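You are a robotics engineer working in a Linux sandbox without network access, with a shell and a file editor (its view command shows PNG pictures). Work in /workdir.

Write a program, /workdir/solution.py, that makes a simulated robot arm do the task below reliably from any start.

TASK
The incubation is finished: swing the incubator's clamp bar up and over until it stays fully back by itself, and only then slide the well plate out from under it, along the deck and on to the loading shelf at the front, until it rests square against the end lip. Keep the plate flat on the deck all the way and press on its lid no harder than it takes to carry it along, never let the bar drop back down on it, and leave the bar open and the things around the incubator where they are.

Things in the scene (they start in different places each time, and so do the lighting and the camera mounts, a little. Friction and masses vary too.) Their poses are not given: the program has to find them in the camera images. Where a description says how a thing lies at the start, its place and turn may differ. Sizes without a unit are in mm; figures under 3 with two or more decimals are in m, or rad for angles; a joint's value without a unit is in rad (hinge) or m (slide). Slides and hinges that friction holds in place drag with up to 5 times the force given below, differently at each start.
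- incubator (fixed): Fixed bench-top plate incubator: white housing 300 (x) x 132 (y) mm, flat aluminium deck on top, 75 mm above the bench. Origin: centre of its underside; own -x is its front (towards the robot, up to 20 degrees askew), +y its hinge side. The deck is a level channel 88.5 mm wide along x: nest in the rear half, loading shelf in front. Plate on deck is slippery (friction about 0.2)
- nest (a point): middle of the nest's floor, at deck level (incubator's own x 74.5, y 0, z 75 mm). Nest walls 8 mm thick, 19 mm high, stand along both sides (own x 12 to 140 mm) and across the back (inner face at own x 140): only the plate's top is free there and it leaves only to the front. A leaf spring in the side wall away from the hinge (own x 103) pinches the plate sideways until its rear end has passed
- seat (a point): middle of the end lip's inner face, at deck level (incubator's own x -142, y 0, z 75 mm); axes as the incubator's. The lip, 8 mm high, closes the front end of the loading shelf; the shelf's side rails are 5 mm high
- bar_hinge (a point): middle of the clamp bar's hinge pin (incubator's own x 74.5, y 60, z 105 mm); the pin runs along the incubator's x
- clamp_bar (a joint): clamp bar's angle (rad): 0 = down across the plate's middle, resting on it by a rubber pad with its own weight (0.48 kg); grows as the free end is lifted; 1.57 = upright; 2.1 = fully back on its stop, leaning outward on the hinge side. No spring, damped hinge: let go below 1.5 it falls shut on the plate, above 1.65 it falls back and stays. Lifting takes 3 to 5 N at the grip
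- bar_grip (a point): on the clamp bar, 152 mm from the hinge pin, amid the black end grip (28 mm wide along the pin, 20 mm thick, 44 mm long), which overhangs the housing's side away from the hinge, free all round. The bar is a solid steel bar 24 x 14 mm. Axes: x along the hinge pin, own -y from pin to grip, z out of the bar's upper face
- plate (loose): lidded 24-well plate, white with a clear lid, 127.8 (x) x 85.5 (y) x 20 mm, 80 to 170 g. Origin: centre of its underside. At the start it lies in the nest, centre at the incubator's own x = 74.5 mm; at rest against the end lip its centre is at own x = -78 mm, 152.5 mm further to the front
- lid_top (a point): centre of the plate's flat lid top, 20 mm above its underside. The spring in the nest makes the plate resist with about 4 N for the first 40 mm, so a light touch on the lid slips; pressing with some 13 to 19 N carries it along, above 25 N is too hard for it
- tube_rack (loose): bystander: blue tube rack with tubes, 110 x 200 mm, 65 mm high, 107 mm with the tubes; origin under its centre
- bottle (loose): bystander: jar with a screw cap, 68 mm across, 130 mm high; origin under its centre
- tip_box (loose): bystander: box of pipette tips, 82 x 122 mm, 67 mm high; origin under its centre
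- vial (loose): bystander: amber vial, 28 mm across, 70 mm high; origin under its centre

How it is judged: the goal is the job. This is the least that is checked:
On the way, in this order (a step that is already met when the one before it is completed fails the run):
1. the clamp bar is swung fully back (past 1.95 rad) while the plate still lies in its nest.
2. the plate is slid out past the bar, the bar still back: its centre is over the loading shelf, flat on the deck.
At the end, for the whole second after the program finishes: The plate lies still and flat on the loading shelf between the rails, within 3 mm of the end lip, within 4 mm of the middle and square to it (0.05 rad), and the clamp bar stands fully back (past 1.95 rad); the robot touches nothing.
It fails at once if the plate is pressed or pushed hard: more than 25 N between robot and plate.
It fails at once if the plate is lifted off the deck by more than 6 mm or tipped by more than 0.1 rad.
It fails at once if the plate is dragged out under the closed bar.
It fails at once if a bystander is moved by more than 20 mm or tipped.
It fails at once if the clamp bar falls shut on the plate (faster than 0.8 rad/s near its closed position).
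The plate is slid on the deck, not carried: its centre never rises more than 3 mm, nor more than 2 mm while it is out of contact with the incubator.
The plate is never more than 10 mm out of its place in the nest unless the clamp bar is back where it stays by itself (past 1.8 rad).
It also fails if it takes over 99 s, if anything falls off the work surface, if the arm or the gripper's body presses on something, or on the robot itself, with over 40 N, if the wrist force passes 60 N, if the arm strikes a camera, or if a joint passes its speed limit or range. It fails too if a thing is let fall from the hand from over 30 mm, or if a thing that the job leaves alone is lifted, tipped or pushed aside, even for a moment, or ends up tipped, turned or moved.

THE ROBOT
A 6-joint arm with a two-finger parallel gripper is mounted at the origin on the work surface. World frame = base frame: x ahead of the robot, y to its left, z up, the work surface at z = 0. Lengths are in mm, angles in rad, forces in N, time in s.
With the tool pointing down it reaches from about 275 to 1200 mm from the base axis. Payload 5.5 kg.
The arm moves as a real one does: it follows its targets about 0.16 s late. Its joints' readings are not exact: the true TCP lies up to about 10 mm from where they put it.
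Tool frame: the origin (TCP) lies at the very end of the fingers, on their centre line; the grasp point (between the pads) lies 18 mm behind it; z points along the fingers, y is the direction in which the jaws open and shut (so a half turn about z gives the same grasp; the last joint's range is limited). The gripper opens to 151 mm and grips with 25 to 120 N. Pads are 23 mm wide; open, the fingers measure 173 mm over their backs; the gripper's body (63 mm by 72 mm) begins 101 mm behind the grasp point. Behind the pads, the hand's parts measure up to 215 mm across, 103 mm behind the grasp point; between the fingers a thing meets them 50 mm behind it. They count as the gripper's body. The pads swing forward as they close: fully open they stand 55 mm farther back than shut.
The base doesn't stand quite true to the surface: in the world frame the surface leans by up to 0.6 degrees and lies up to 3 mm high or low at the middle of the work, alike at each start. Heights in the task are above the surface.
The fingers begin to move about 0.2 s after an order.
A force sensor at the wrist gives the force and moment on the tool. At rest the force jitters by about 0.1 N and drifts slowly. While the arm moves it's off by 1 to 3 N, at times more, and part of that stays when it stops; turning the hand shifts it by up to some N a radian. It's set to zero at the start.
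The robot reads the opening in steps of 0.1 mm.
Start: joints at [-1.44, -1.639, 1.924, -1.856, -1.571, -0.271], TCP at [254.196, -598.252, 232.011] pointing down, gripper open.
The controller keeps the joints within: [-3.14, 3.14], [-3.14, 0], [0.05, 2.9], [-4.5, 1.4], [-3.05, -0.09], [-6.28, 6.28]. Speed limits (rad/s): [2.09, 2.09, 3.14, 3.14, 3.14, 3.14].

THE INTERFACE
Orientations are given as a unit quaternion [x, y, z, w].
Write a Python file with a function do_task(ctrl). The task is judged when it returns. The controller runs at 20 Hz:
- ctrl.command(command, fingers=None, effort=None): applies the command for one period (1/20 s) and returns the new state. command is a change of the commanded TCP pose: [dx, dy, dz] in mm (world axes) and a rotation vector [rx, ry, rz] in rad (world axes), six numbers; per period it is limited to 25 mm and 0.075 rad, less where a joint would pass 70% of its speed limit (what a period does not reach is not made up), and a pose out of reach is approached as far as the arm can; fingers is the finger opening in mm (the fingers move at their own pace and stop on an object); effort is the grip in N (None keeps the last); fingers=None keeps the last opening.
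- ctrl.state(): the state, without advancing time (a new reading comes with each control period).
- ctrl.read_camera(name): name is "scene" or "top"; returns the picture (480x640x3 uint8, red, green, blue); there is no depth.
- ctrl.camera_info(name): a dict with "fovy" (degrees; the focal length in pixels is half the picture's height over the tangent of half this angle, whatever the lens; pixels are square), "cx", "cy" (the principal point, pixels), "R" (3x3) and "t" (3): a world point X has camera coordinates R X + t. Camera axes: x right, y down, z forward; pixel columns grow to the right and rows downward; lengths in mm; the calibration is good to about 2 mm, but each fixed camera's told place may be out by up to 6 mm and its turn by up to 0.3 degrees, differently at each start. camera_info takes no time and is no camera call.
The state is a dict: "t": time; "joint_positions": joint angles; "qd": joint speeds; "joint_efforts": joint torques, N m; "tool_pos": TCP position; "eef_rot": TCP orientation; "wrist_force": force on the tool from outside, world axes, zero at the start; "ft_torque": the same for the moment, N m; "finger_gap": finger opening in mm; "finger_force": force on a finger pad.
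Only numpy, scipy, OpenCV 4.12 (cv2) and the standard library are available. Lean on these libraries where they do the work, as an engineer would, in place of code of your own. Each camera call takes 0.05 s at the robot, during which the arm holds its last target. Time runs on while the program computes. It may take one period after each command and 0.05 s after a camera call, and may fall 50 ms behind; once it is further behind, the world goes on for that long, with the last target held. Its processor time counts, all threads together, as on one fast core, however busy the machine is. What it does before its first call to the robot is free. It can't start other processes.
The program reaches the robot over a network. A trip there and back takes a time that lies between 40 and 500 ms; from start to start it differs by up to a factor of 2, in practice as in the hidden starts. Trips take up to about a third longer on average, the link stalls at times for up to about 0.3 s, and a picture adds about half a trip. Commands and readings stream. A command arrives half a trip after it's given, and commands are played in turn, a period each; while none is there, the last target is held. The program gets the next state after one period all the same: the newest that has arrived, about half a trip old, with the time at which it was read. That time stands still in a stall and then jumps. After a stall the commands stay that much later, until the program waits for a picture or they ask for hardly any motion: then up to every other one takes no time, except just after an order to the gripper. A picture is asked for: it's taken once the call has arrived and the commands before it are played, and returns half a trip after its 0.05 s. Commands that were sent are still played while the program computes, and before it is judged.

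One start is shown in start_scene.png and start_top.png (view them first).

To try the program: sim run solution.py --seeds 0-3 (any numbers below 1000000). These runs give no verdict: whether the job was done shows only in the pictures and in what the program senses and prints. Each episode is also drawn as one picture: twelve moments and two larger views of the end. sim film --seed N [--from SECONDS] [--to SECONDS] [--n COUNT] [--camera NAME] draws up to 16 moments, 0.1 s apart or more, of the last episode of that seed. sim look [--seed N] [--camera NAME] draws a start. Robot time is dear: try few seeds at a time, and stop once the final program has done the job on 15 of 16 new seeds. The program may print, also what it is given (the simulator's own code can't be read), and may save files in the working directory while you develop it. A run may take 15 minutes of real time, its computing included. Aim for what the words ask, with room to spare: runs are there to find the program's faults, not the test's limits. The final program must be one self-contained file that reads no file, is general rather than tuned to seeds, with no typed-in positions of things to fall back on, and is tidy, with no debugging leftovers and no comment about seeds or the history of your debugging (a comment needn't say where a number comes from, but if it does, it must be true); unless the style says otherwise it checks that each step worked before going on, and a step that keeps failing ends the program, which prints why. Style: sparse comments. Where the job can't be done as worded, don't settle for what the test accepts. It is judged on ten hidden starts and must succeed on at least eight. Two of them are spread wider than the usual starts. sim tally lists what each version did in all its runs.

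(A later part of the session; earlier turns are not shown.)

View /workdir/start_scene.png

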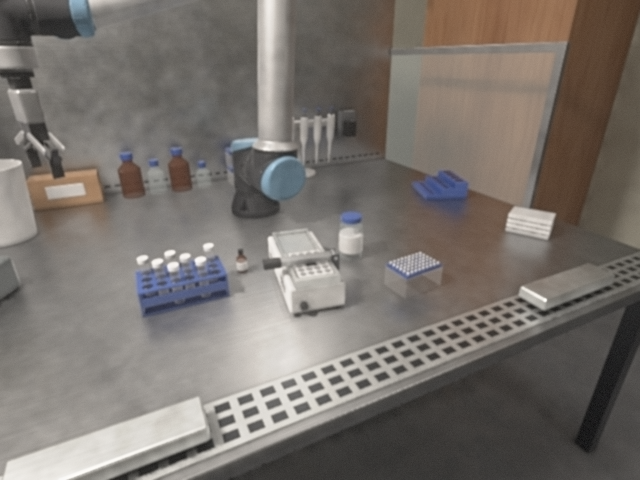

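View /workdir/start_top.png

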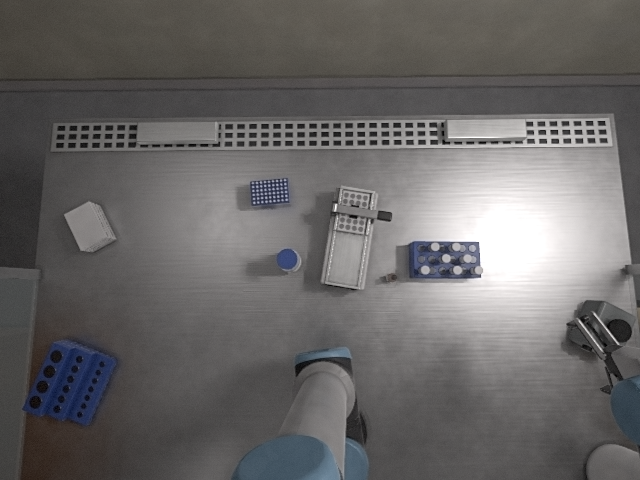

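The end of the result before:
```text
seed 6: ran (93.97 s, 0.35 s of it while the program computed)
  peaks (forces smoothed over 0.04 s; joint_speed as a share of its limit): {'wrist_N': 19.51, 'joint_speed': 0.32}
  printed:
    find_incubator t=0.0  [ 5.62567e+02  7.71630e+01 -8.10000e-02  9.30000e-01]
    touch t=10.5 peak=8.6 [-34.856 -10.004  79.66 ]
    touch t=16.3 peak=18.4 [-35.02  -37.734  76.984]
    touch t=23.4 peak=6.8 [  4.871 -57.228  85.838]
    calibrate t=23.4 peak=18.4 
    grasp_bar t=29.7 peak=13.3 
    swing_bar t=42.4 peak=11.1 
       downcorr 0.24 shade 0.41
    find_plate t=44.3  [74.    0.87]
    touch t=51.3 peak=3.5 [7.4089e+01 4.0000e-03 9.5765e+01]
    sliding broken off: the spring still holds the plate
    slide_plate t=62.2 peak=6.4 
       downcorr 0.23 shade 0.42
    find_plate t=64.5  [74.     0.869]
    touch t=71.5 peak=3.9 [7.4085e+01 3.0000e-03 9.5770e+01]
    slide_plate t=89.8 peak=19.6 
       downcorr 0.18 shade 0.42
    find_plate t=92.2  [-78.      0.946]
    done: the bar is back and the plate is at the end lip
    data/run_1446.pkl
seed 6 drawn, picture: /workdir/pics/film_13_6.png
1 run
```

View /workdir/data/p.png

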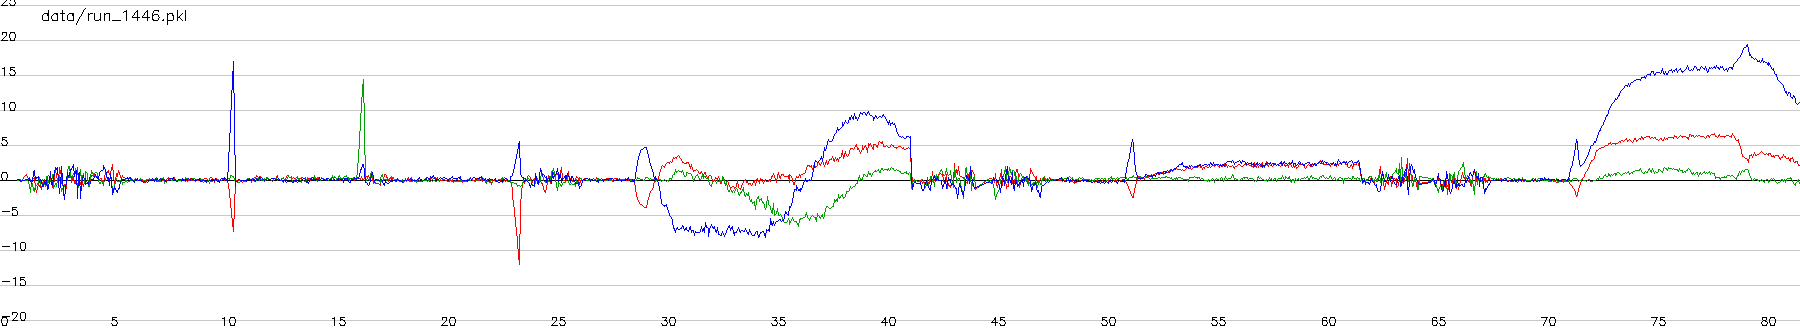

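```bash
cd /workdir; sim film --seed 6 --from 29 --to 44 --n 16; sim run solution.py --seeds 1000-1007
```

```text
picture: /workdir/pics/part_0_6.png
seed 1000: ran (71.32 s, 0.37 s of it while the program computed)
  peaks (forces smoothed over 0.04 s; joint_speed as a share of its limit): {'wrist_N': 16.59, 'joint_speed': 0.29}
  printed:
    done: the bar is back and the plate is at the end lip
seed 1001: ran (70.71 s, 0.37 s of it while the program computed)
  peaks (forces smoothed over 0.04 s; joint_speed as a share of its limit): {'wrist_N': 16.6, 'joint_speed': 0.25}
  printed:
    done: the bar is back and the plate is at the end lip
seed 1002: ran (70.81 s, 0.36 s of it while the program computed)
  peaks (forces smoothed over 0.04 s; joint_speed as a share of its limit): {'wrist_N': 16.81, 'joint_speed': 0.28}
  printed:
    done: the bar is back and the plate is at the end lip
seed 1003: ran (70.26 s, 0.36 s of it while the program computed)
  peaks (forces smoothed over 0.04 s; joint_speed as a share of its limit): {'wrist_N': 16.85, 'joint_speed': 0.26}
  printed:
    done: the bar is back and the plate is at the end lip
seed 1004: ran (71.57 s, 0.35 s of it while the program computed)
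  peaks (forces smoothed over 0.04 s; joint_speed as a share of its limit): {'wrist_N': 18.87, 'joint_speed': 0.28}
  printed:
    done: the bar is back and the plate is at the end lip
seed 1005: ran (72.83 s, 0.4 s of it while the program computed)
  peaks (forces smoothed over 0.04 s; joint_speed as a share of its limit): {'wrist_N': 17.09, 'joint_speed': 0.32}
  printed:
    done: the bar is back and the plate is at the end lip
seed 1006: ran (72.7 s, 0.38 s of it while the program computed)
  peaks (forces smoothed over 0.04 s; joint_speed as a share of its limit): {'wrist_N': 16.86, 'joint_speed': 0.31}
  printed:
    done: the bar is back and the plate is at the end lip
seed 1007: ran (72.55 s, 0.36 s of it while the program computed)
  peaks (forces smoothed over 0.04 s; joint_speed as a share of its limit): {'wrist_N': 19.27, 'joint_speed': 0.29}
  printed:
    done: the bar is back and the plate is at the end lip
seed 1000 drawn, picture: /workdir/pics/film_21_1000.png
seed 1001 drawn, picture: /workdir/pics/film_21_1001.png
seed 1002 drawn, picture: /workdir/pics/film_21_1002.png
seed 1003 drawn, picture: /workdir/pics/film_21_1003.png
seed 1004 drawn, picture: /workdir/pics/film_21_1004.png
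seed 1005 drawn, picture: /workdir/pics/film_21_1005.png
seed 1006 drawn, picture: /workdir/pics/film_21_1006.png
seed 1007 drawn, picture: /workdir/pics/film_21_1007.png
8 run
```

View /workdir/pics/part_0_6.png

```bash
cd /workdir; sim run solution.py --seeds 1008-1015 | grep -v drawn; sim tally; python3 -c "
import cv2,numpy as np,glob
T=[];S=[]
for s in range(1000,1016):
    im=cv2.imread(glob.glob(f'pics/film_*_{s}.png')[0])[675:]
    T.append(cv2.resize(im[130:310,200:420],None,fx=2,fy=2,interpolation=cv2.INTER_CUBIC)); S.append(cv2.resize(im[150:330,780:1020],None,fx=1.8,fy=1.8,interpolation=cv2.INTER_CUBIC))
for n,A in (('T',T),('S',S)): cv2.imwrite(f'data/{n}.png',np.vstack([np.hstack(A[i:i+4]) for i in range(0,16,4)]))
"; cat solution.py
```

View /workdir/data/T.png

View /workdir/data/S.png

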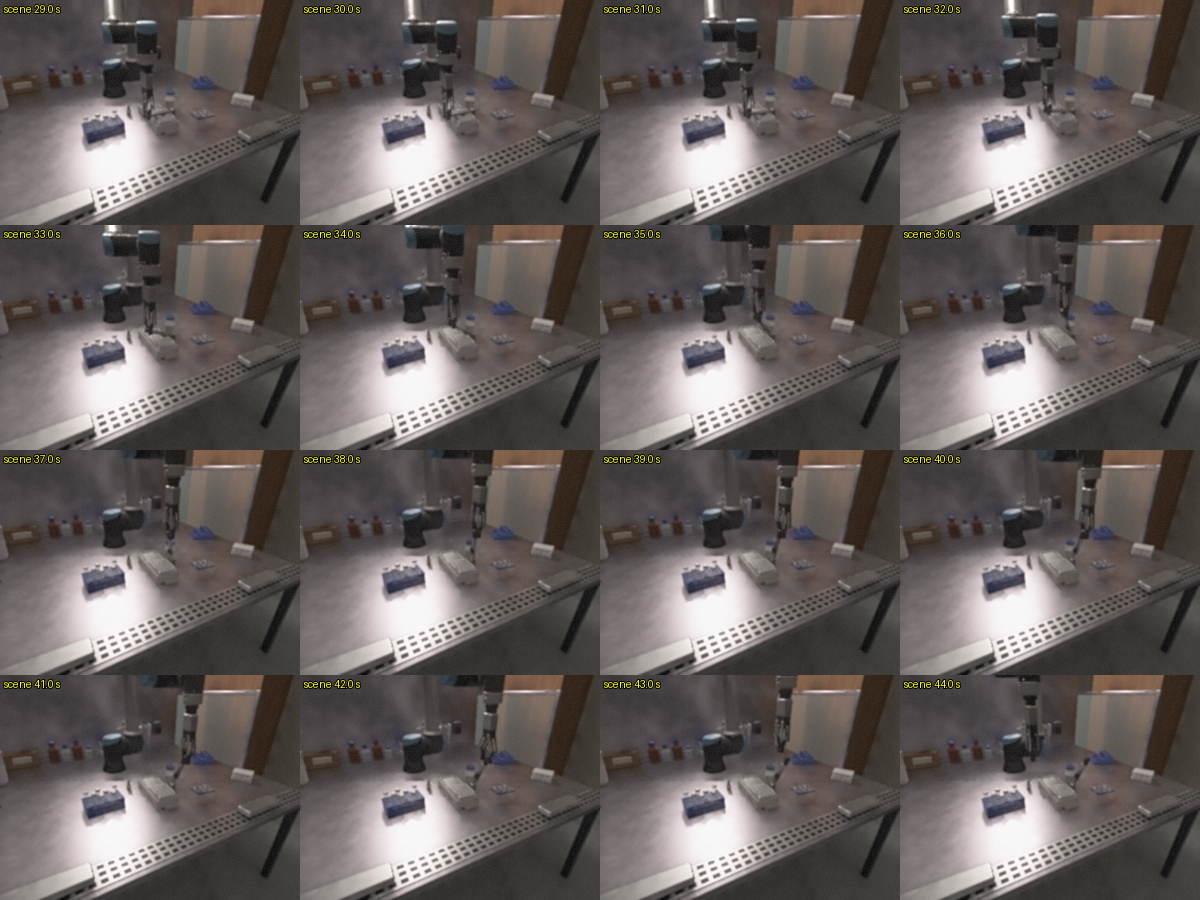

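```text
seed 1008: ran (69.18 s, 0.38 s of it while the program computed)
  peaks (forces smoothed over 0.04 s; joint_speed as a share of its limit): {'wrist_N': 16.38, 'joint_speed': 0.29}
  printed:
    done: the bar is back and the plate is at the end lip
seed 1009: ran (72.19 s, 0.37 s of it while the program computed)
  peaks (forces smoothed over 0.04 s; joint_speed as a share of its limit): {'wrist_N': 16.98, 'joint_speed': 0.32}
  printed:
    done: the bar is back and the plate is at the end lip
seed 1010: ran (72.43 s, 0.38 s of it while the program computed)
  peaks (forces smoothed over 0.04 s; joint_speed as a share of its limit): {'wrist_N': 17.82, 'joint_speed': 0.31}
  printed:
    done: the bar is back and the plate is at the end lip
seed 1011: ran (72.73 s, 0.37 s of it while the program computed)
  peaks (forces smoothed over 0.04 s; joint_speed as a share of its limit): {'wrist_N': 23.34, 'joint_speed': 0.31}
  printed:
    done: the bar is back and the plate is at the end lip
seed 1012: ran (71.63 s, 0.33 s of it while the program computed)
  peaks (forces smoothed over 0.04 s; joint_speed as a share of its limit): {'wrist_N': 16.44, 'joint_speed': 0.33}
  printed:
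    done: the bar is back and the plate is at the end lip
seed 1013: ran (73.31 s, 0.36 s of it while the program computed)
  peaks (forces smoothed over 0.04 s; joint_speed as a share of its limit): {'wrist_N': 22.94, 'joint_speed': 0.29}
  printed:
    done: the bar is back and the plate is at the end lip
seed 1014: ran (70.77 s, 0.37 s of it while the program computed)
  peaks (forces smoothed over 0.04 s; joint_speed as a share of its limit): {'wrist_N': 16.47, 'joint_speed': 0.28}
  printed:
    done: the bar is back and the plate is at the end lip
seed 1015: ran (75.39 s, 0.36 s of it while the program computed)
  peaks (forces smoothed over 0.04 s; joint_speed as a share of its limit): {'wrist_N': 17.07, 'joint_speed': 0.3}
  printed:
    done: the bar is back and the plate is at the end lip
8 run
version 1, cap.py: 4 runs, on seeds 0-3; peak wrist force 0 N, highest fall 0 mm, largest shift of a thing to be left alone 0 mm
version 2, exp1.py: 1 runs, on seeds 0; peak wrist force 22 N, highest fall 0 mm, largest shift of a thing to be left alone 0 mm
version 3, dev.py: 1 runs, on seeds 0; peak wrist force 24 N, highest fall 0 mm, largest shift of a thing to be left alone 0 mm
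version 4, dev.py: 3 runs, on seeds 1-3; peak wrist force 30 N, highest fall 0 mm, largest shift of a thing to be left alone 0 mm
version 5, dev.py: 3 runs, on seeds 2,4-5; peak wrist force 21 N, highest fall 0 mm, largest shift of a thing to be left alone 0 mm
version 6, dev.py: 1 runs, on seeds 6; peak wrist force 20 N, highest fall 0 mm, largest shift of a thing to be left alone 0 mm
version 7, solution.py as it stands: 16 runs, on seeds 1000-1015; peak wrist force 23 N, highest fall 0 mm, largest shift of a thing to be left alone 0 mm
"""Swing the incubator's clamp bar back, then slide the well plate out to the end lip.

The top camera finds the incubator; three light touches take out the camera's and the
arm's errors. Positions are in the incubator's own frame, in mm; forces are in N.
"""
import cv2
import numpy as np
from scipy.optimize import minimize
from scipy.spatial.transform import Rotation

DT = 0.05
X, Y, Z = np.eye(3)

DECK_Z, LID_Z = 75.0, 95.0
RAIL_Y, NEST_WALL_X = 44.25, 12.0
NEST_X, SEAT_X, SPRING_FREE_X = 74.5, -78.0, 28.0
HINGE = np.array([NEST_X, 60.0, 105.0])
GRIP_RADIUS, GRIP_WIDTH = 152.0, 28.0
WELL_PITCH, WELL_RADIUS, WELL_Z = 19.3, 7.8, 93.0
PAD_WIDTH, FINGER_THICKNESS, PAD_BEHIND_TIP = 23.0, 10.0, 18.0

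RELEASE_ANGLE = 2.06
LID_PRESSES = [(14.0, 7.0), (16.5, 10.0), (16.5, 13.0)]  # per try: against the spring, clear of it
LAST_RETRY_TIME = 82.0


class Failure(Exception):
    pass


def turn(yaw):
    return Rotation.from_euler("z", yaw).as_matrix()


def ease(steps):
    u = np.linspace(0, 1, steps + 1)[1:]
    return u * u * (3 - 2 * u)


def grip_point(angle, radius=GRIP_RADIUS):
    return HINGE + radius * np.array([0, -np.cos(angle), np.sin(angle)])


# Vision

class TopView:
    def __init__(self, ctrl):
        frames = [cv2.cvtColor(ctrl.read_camera("top"), cv2.COLOR_RGB2GRAY) for _ in range(2)]
        self.gray = np.mean(frames, axis=0, dtype=np.float32)
        info = ctrl.camera_info("top")
        self.R, self.t = np.asarray(info["R"]), np.asarray(info["t"])
        self.focal = self.gray.shape[0] / 2 / np.tan(np.radians(info["fovy"]) / 2)
        self.centre = np.array([info["cx"], info["cy"]])

    def plane(self, pose, xs, ys, z):
        """The picture resampled on a level grid in the frame pose = (x, y, yaw)."""
        gx, gy = np.meshgrid(xs, ys, indexing="ij")
        local = np.stack([gx, gy, np.full_like(gx, z)], axis=-1)
        cam = local @ (self.R @ turn(pose[2])).T + self.R @ [pose[0], pose[1], 0] + self.t
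        pixels = cam[..., :2] / cam[..., 2:] * self.focal + self.centre
        return cv2.remap(self.gray, pixels.astype(np.float32), None, cv2.INTER_CUBIC,
                         borderMode=cv2.BORDER_REPLICATE)

    def axis_foot(self, z):
        eye = -self.R.T @ self.t
        return (eye + self.R[2] * (z - eye[2]) / self.R[2, 2])[:2]


def band_pass(image, fine, coarse):
    return cv2.GaussianBlur(image, (0, 0), fine) - cv2.GaussianBlur(image, (0, 0), coarse)


def plate_pattern(xs, ys, with_bar=False):
    """Rough brightness from above, about the plate's centre."""
    x, y = np.meshgrid(np.abs(xs), ys, indexing="ij")
    image = np.full(x.shape, 0.65, np.float32)
    image[(x < 66) & (abs(y) < 44.5)] = 0.45
    image[(x < 62) & (abs(y) < 40.5)] = 0.8
    wells = np.hypot(x % WELL_PITCH - WELL_PITCH / 2, y % WELL_PITCH - WELL_PITCH / 2) < WELL_RADIUS
    image[wells & (x < 3 * WELL_PITCH) & (abs(y) < 2 * WELL_PITCH)] = 0.45
    if with_bar:
        image[(x < 20) & ((abs(y) < 12) | (abs(y - 59) < 9))] = 0.15
        image[(x < 12) & (abs(y) < 70)] = 0.6
        image[(x < 14) & (abs(y + 92) < 22)] = 0.2
    return image


def best_match(image, pattern):
    _, score, _, (col, row) = cv2.minMaxLoc(cv2.matchTemplate(image, pattern, cv2.TM_CCOEFF_NORMED))
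    return score, row, col


def find_incubator(view):
    """Pose (x, y, yaw) from the plate's wells and the closed bar, and the fit's score."""
    xs, ys = np.arange(-72, 73, 3.0), np.arange(-126, 73, 3.0)
    pattern = band_pass(plate_pattern(xs, ys, True), 0.8, 3)
    gx, gy = np.arange(-450, 450, 3.0), np.arange(-600, 600, 3.0)
    middle = view.axis_foot(LID_Z)
    found = []
    for yaw in np.radians(np.arange(-42, 43, 3)):
        image = band_pass(view.plane((*middle, yaw), gx, gy, LID_Z + 5), 0.5, 3)
        score, row, col = best_match(image, pattern)
        centre = middle + turn(yaw)[:2, :2] @ [gx[row] - xs[0], gy[col] - ys[0]]
        found.append((score, *centre, yaw))
    rough = np.array(max(found)[1:])

    xs, ys = np.arange(-62, 63, 1.0), np.arange(-40, 41, 1.0)
    uncovered = abs(xs) > 22
    pattern = band_pass(plate_pattern(xs, ys), 2, 8)[uncovered].ravel()
    scale = np.array([1, 1, 0.01])

    def misfit(change):
        image = band_pass(view.plane(rough + change * scale, xs, ys, WELL_Z), 1, 8)
        return -np.corrcoef(image[uncovered].ravel(), pattern)[0, 1]

    fit = minimize(misfit, np.zeros(3), method="Nelder-Mead",
                   options={"initial_simplex": np.vstack([np.zeros(3), 2 * np.eye(3)]), "xatol": 0.02})
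    pose = rough + fit.x * scale
    pose[:2] -= NEST_X * turn(pose[2])[:2, 0]
    return pose, -fit.fun


def find_plate(view, pose):
    """The uncovered plate's centre along the deck, and the match's score."""
    xs, ys = np.arange(-68, 69, 1.0), np.arange(-40, 41, 1.0)
    gx, gy = np.arange(-160, 161, 1.0), np.arange(-46, 47, 1.0)
    score, row, _ = best_match(band_pass(view.plane(pose, gx, gy, WELL_Z), 1, 8),
                               band_pass(plate_pattern(xs, ys), 2, 8))
    return gx[row] - xs[0], score


def bar_is_down(view, start_view, pose):
    """Whether the closed bar's place still looks as it did at the start."""
    xs, ys = NEST_X + np.arange(-24, 25, 2.0), np.arange(-124, 41, 2.0)
    strips = [band_pass(v.plane(pose, xs, ys, HINGE[2]), 1, 6).ravel() for v in (view, start_view)]
    return np.corrcoef(*strips)[0, 1] > 0.75


# Motion

class Arm:
    """Streams TCP targets given in the incubator's frame."""

    def __init__(self, ctrl, pose):
        self.ctrl = ctrl
        self.axes = turn(pose[2])
        self.origin = np.array([pose[0], pose[1], 0.0])
        self.state = ctrl.state()
        self.target = self.position
        self.bias = np.zeros(3)
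        self.fresh = True

    def local(self, world_point):
        return self.axes.T @ (world_point - self.origin)

    @property
    def position(self):
        return self.local(self.state["tool_pos"])

    @property
    def force(self):
        return self.axes.T @ self.state["wrist_force"] - self.bias

    def shift_frame(self, offset):
        self.origin = self.origin + self.axes @ offset
        self.target = self.target - offset

    def step(self, delta=(0, 0, 0), spin=(0, 0, 0), **gripper):
        before = self.state["t"]
        self.state = self.ctrl.command(np.r_[self.axes @ delta, spin], **gripper)
        self.target = self.target + delta
        self.fresh = self.state["t"] > before

    def move(self, goal, speed=200.0, spin=np.zeros(3), **gripper):
        delta = goal - self.target
        distance = np.linalg.norm(delta)
        seconds = max(1.5 * distance / speed, np.sqrt(distance / 150), 1.5 * np.linalg.norm(spin))
        for share in np.diff(ease(int(seconds / DT) + 2), prepend=0):
            self.step(delta * share, spin * share, **gripper)

    def wait_until(self, done, what, **gripper):
        for _ in range(60):
            self.step(**gripper)
            if done():
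                return
        raise Failure(f"timed out waiting for {what}")

    def settle(self):
        self.wait_until(lambda: np.linalg.norm(self.position - self.target) < 0.3, "the arm to arrive")

    def tare(self):
        self.settle()
        readings = []
        for _ in range(5):
            self.step()
            readings.append(self.force)
        self.bias = self.bias + np.mean(readings[1:], axis=0)

    def rise_to(self, z, **gripper):
        if z > self.target[2]:
            self.move(np.r_[self.target[:2], z], **gripper)

    def open_to(self, gap):
        self.wait_until(lambda: abs(self.state["finger_gap"] - gap) < 2, "the fingers", fingers=gap)

    def touch(self, direction, reach, speed, what, back_off=2.0):
        """Creep until something is felt, back off, and return where it was met."""
        self.tare()
        start = self.target
        for _ in range(int(2 * reach / speed / DT)):
            if -self.force @ direction > 2.5:
                met = self.position
                self.step(direction * ((met - self.target) @ direction - back_off))
                return met
            if (self.target - start) @ direction > reach:
                break
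            # Bounding the lead over the readings bounds the force when the link stalls.
            lead = (self.target - self.position) @ direction
            self.step(direction * np.clip(0.45 * speed - lead, 0, speed * DT))
        raise Failure(f"did not feel {what}")


# Steps of the job

def locate(ctrl):
    for _ in range(3):
        view = TopView(ctrl)
        pose, score = find_incubator(view)
        if score > 0.45:
            return pose, view
    raise Failure(f"incubator not found (best fit {score:.2f})")


def calibrate(arm):
    """Point down with the jaws along the hinge pin; feel the deck, a rail and a nest wall's end."""
    now = Rotation.from_quat(arm.state["eef_rot"])
    spins = [(Rotation.from_matrix(arm.axes @ np.column_stack([s * Y, s * X, -Z])) * now.inv()).as_rotvec()
             for s in (1, -1)]
    spot = np.array([-35.0, -10.0, 0.0])
    arm.move(spot + 220 * Z, 330, min(spins, key=np.linalg.norm), fingers=0, effort=40)
    arm.move(spot + (DECK_Z + 17) * Z)
    met = arm.touch(-Z, 36, 3.0, "the deck")
    arm.shift_frame((met[2] - DECK_Z) * Z)
    met = arm.touch(-Y, 45, 6.0, "the shelf's rail")
    arm.shift_frame((met[1] - PAD_WIDTH / 2 + RAIL_Y) * Y)
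    arm.rise_to(DECK_Z + 11)
    arm.move(np.array([NEST_WALL_X - FINGER_THICKNESS - 22, -RAIL_Y - 1.5 - PAD_WIDTH / 2, DECK_Z + 11]))
    met = arm.touch(X, 44, 5.0, "the nest wall", back_off=4.0)
    arm.shift_frame((met[0] + FINGER_THICKNESS - NEST_WALL_X) * X)


def grasp_bar(arm):
    grasp = grip_point(0) - PAD_BEHIND_TIP * Z
    arm.move(arm.target - 6 * X)
    arm.rise_to(140)
    arm.move(np.r_[grasp[:2], 140], fingers=GRIP_WIDTH + 24)
    arm.open_to(GRIP_WIDTH + 24)
    arm.move(grasp, 100)
    arm.tare()
    gap = GRIP_WIDTH + 6
    arm.open_to(gap)
    # Close slowly, yielding to whichever pad meets the grip first.
    for _ in range(int(5 / DT)):
        if gap < GRIP_WIDTH - 2:
            break
        force = arm.force
        gap -= 4.0 * DT * (abs(force[0]) < 3)
        arm.step(0.1 * DT * force * [1, 0, 1] * arm.fresh, fingers=gap, effort=25)
    arm.wait_until(lambda: arm.state["finger_force"] > 15, "the grasp", fingers=0)
    if not holds_grip(arm):
        raise Failure("the fingers did not close on the bar's grip")
    arm.shift_frame(arm.target - grasp)


def take_hold_of_bar(arm):
    for tries_left in (1, 0):
        try:
            calibrate(arm)
            grasp_bar(arm)
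            return
        except Failure as failure:
            arm.open_to(GRIP_WIDTH + 24)
            arm.rise_to(180)
            if not tries_left:
                raise
            print(f"trying again: {failure}")


def holds_grip(arm):
    return abs(arm.state["finger_gap"] - GRIP_WIDTH) < 3


def swing_bar(arm):
    """Carry the grip over its arc; it pivots between the pads, and the path yields to force."""
    radius, sideways = GRIP_RADIUS, 0.0
    for angle in RELEASE_ANGLE * ease(int(11.0 / DT)):
        force = arm.force
        if not holds_grip(arm):
            raise Failure("the bar slipped from the fingers")
        if np.linalg.norm(force) > 35:
            raise Failure("the bar is stuck")
        if arm.fresh:
            radius += 0.08 * DT * force @ (grip_point(angle, 1) - HINGE)
            sideways += 0.08 * DT * force[0]
        arm.step(grip_point(angle, radius) + sideways * X - PAD_BEHIND_TIP * Z - arm.target)
    for _ in range(8):
        arm.step()
    arm.open_to(GRIP_WIDTH + 30)
    arm.rise_to(arm.target[2] + 70)


def inspect(arm, pose, start_view):
    """Stand out of the top camera's sight line; check the bar and return the plate's place."""
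    arm.rise_to(200)
    arm.move(arm.local([pose[0], 0.55 * pose[1] - 240, 250]), 330, fingers=0, effort=40)
    for _ in range(3):
        view = TopView(arm.ctrl)
        if bar_is_down(view, start_view, pose):
            raise Failure("the bar is still down")
        plate_x, score = find_plate(view, pose)
        if score > 0.45:
            return plate_x
    raise Failure("cannot see the plate on the deck")


def slide_plate(arm, plate_x, spring_press, free_press):
    """Drag the plate by its lid: firmly past the leaf spring, then lightly until the lip stops it."""
    arm.move(np.array([plate_x, 0, 190]), 330)
    arm.move(np.array([plate_x, 0, LID_Z + 4.5]))
    lid_z = arm.touch(-Z, 9, 1.2, "the plate's lid", back_off=0.0)[2]
    speed, mean_force = 0.0, np.zeros(3)
    pinched = plate_x > SPRING_FREE_X
    for _ in range(int(30 / DT)):
        (x, _, z), force = arm.position, arm.force
        mean_force += 0.25 * (force - mean_force)
        # Drag per unit of press: the deck's friction if the plate runs free, the lid's if it is held.
        drag = mean_force[0] / max(mean_force[2], 1.0)
        if x < SPRING_FREE_X and drag < 0.38:
            pinched = False
        if x < min(SEAT_X, plate_x) - (4 if drag > 0.45 else 25):
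            break
        if pinched and x < plate_x - 55:
            print("sliding broken off: the spring still holds the plate")
            break
        if np.linalg.norm(force) > 22 or z < lid_z - 5:
            print("sliding broken off: the lid does not feel right")
            break
        press = spring_press if pinched else free_press
        if x > plate_x - 5 and force[2] < 0.7 * press:
            pace = 2.0
        else:
            pace = 7.0 if pinched or x < SEAT_X + 14 else 14.0
        speed += np.clip(pace - speed, -1, 1)
        velocity = np.array([-speed, 0.05 * force[1], 0.1 * (force[2] - press)])
        arm.step(velocity * DT * arm.fresh)
    arm.move(arm.target + 8 * Z, 20)


def run(ctrl):
    pose, start_view = locate(ctrl)
    arm = Arm(ctrl, pose)
    take_hold_of_bar(arm)
    swing_bar(arm)
    plate_x = inspect(arm, pose, start_view)
    for presses in LID_PRESSES:
        slide_plate(arm, plate_x, *presses)
        plate_x = inspect(arm, pose, start_view)
        if plate_x < SEAT_X + 2.5:
            return
        if arm.state["t"] > LAST_RETRY_TIME:
            break
    raise Failure(f"the plate is still {plate_x - SEAT_X:.0f} mm from the end lip")


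def do_task(ctrl):
    try:
        run(ctrl)
        print("done: the bar is back and the plate is at the end lip")
    except Failure as failure:
        print(f"stopped: {failure}")
```

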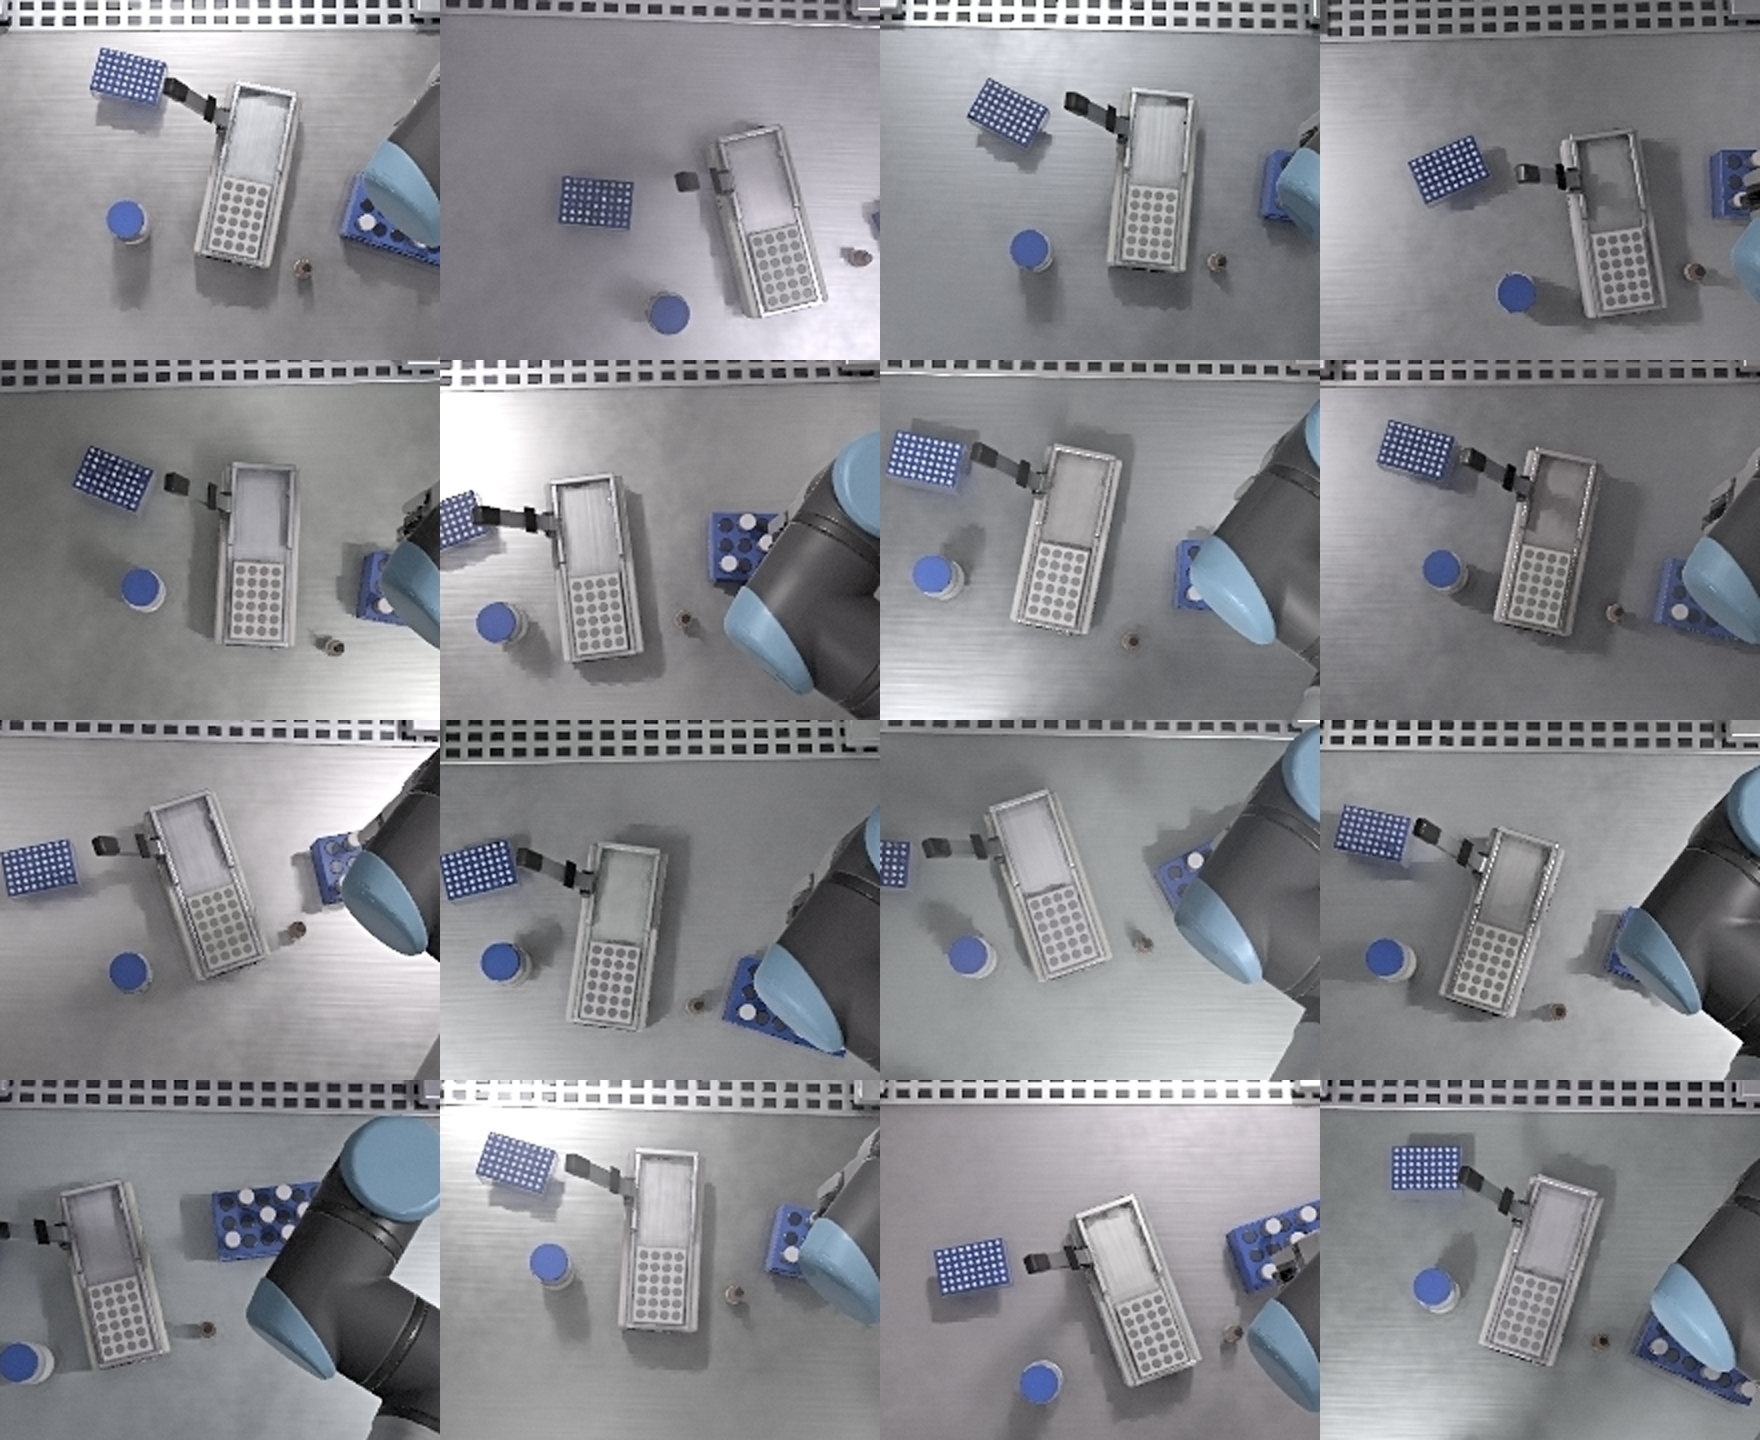

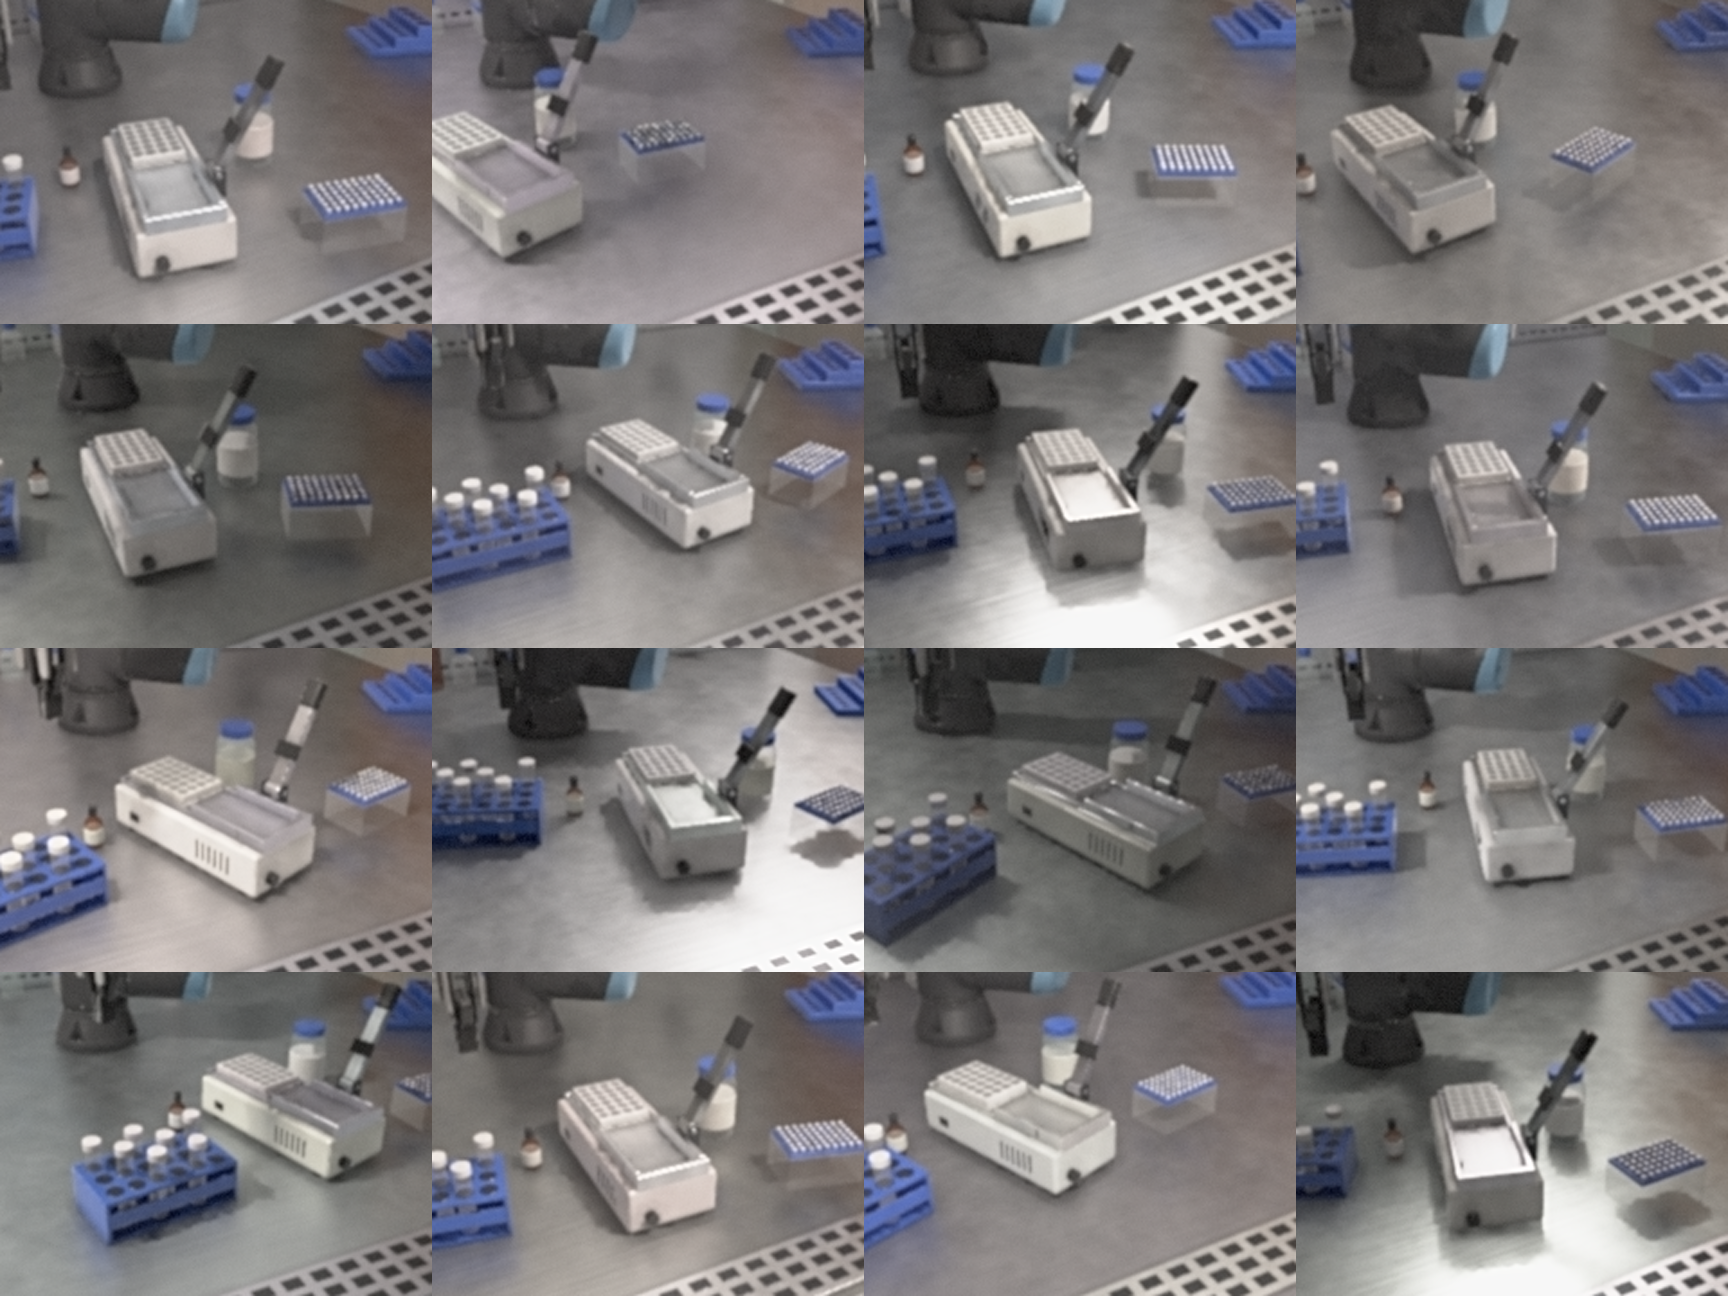

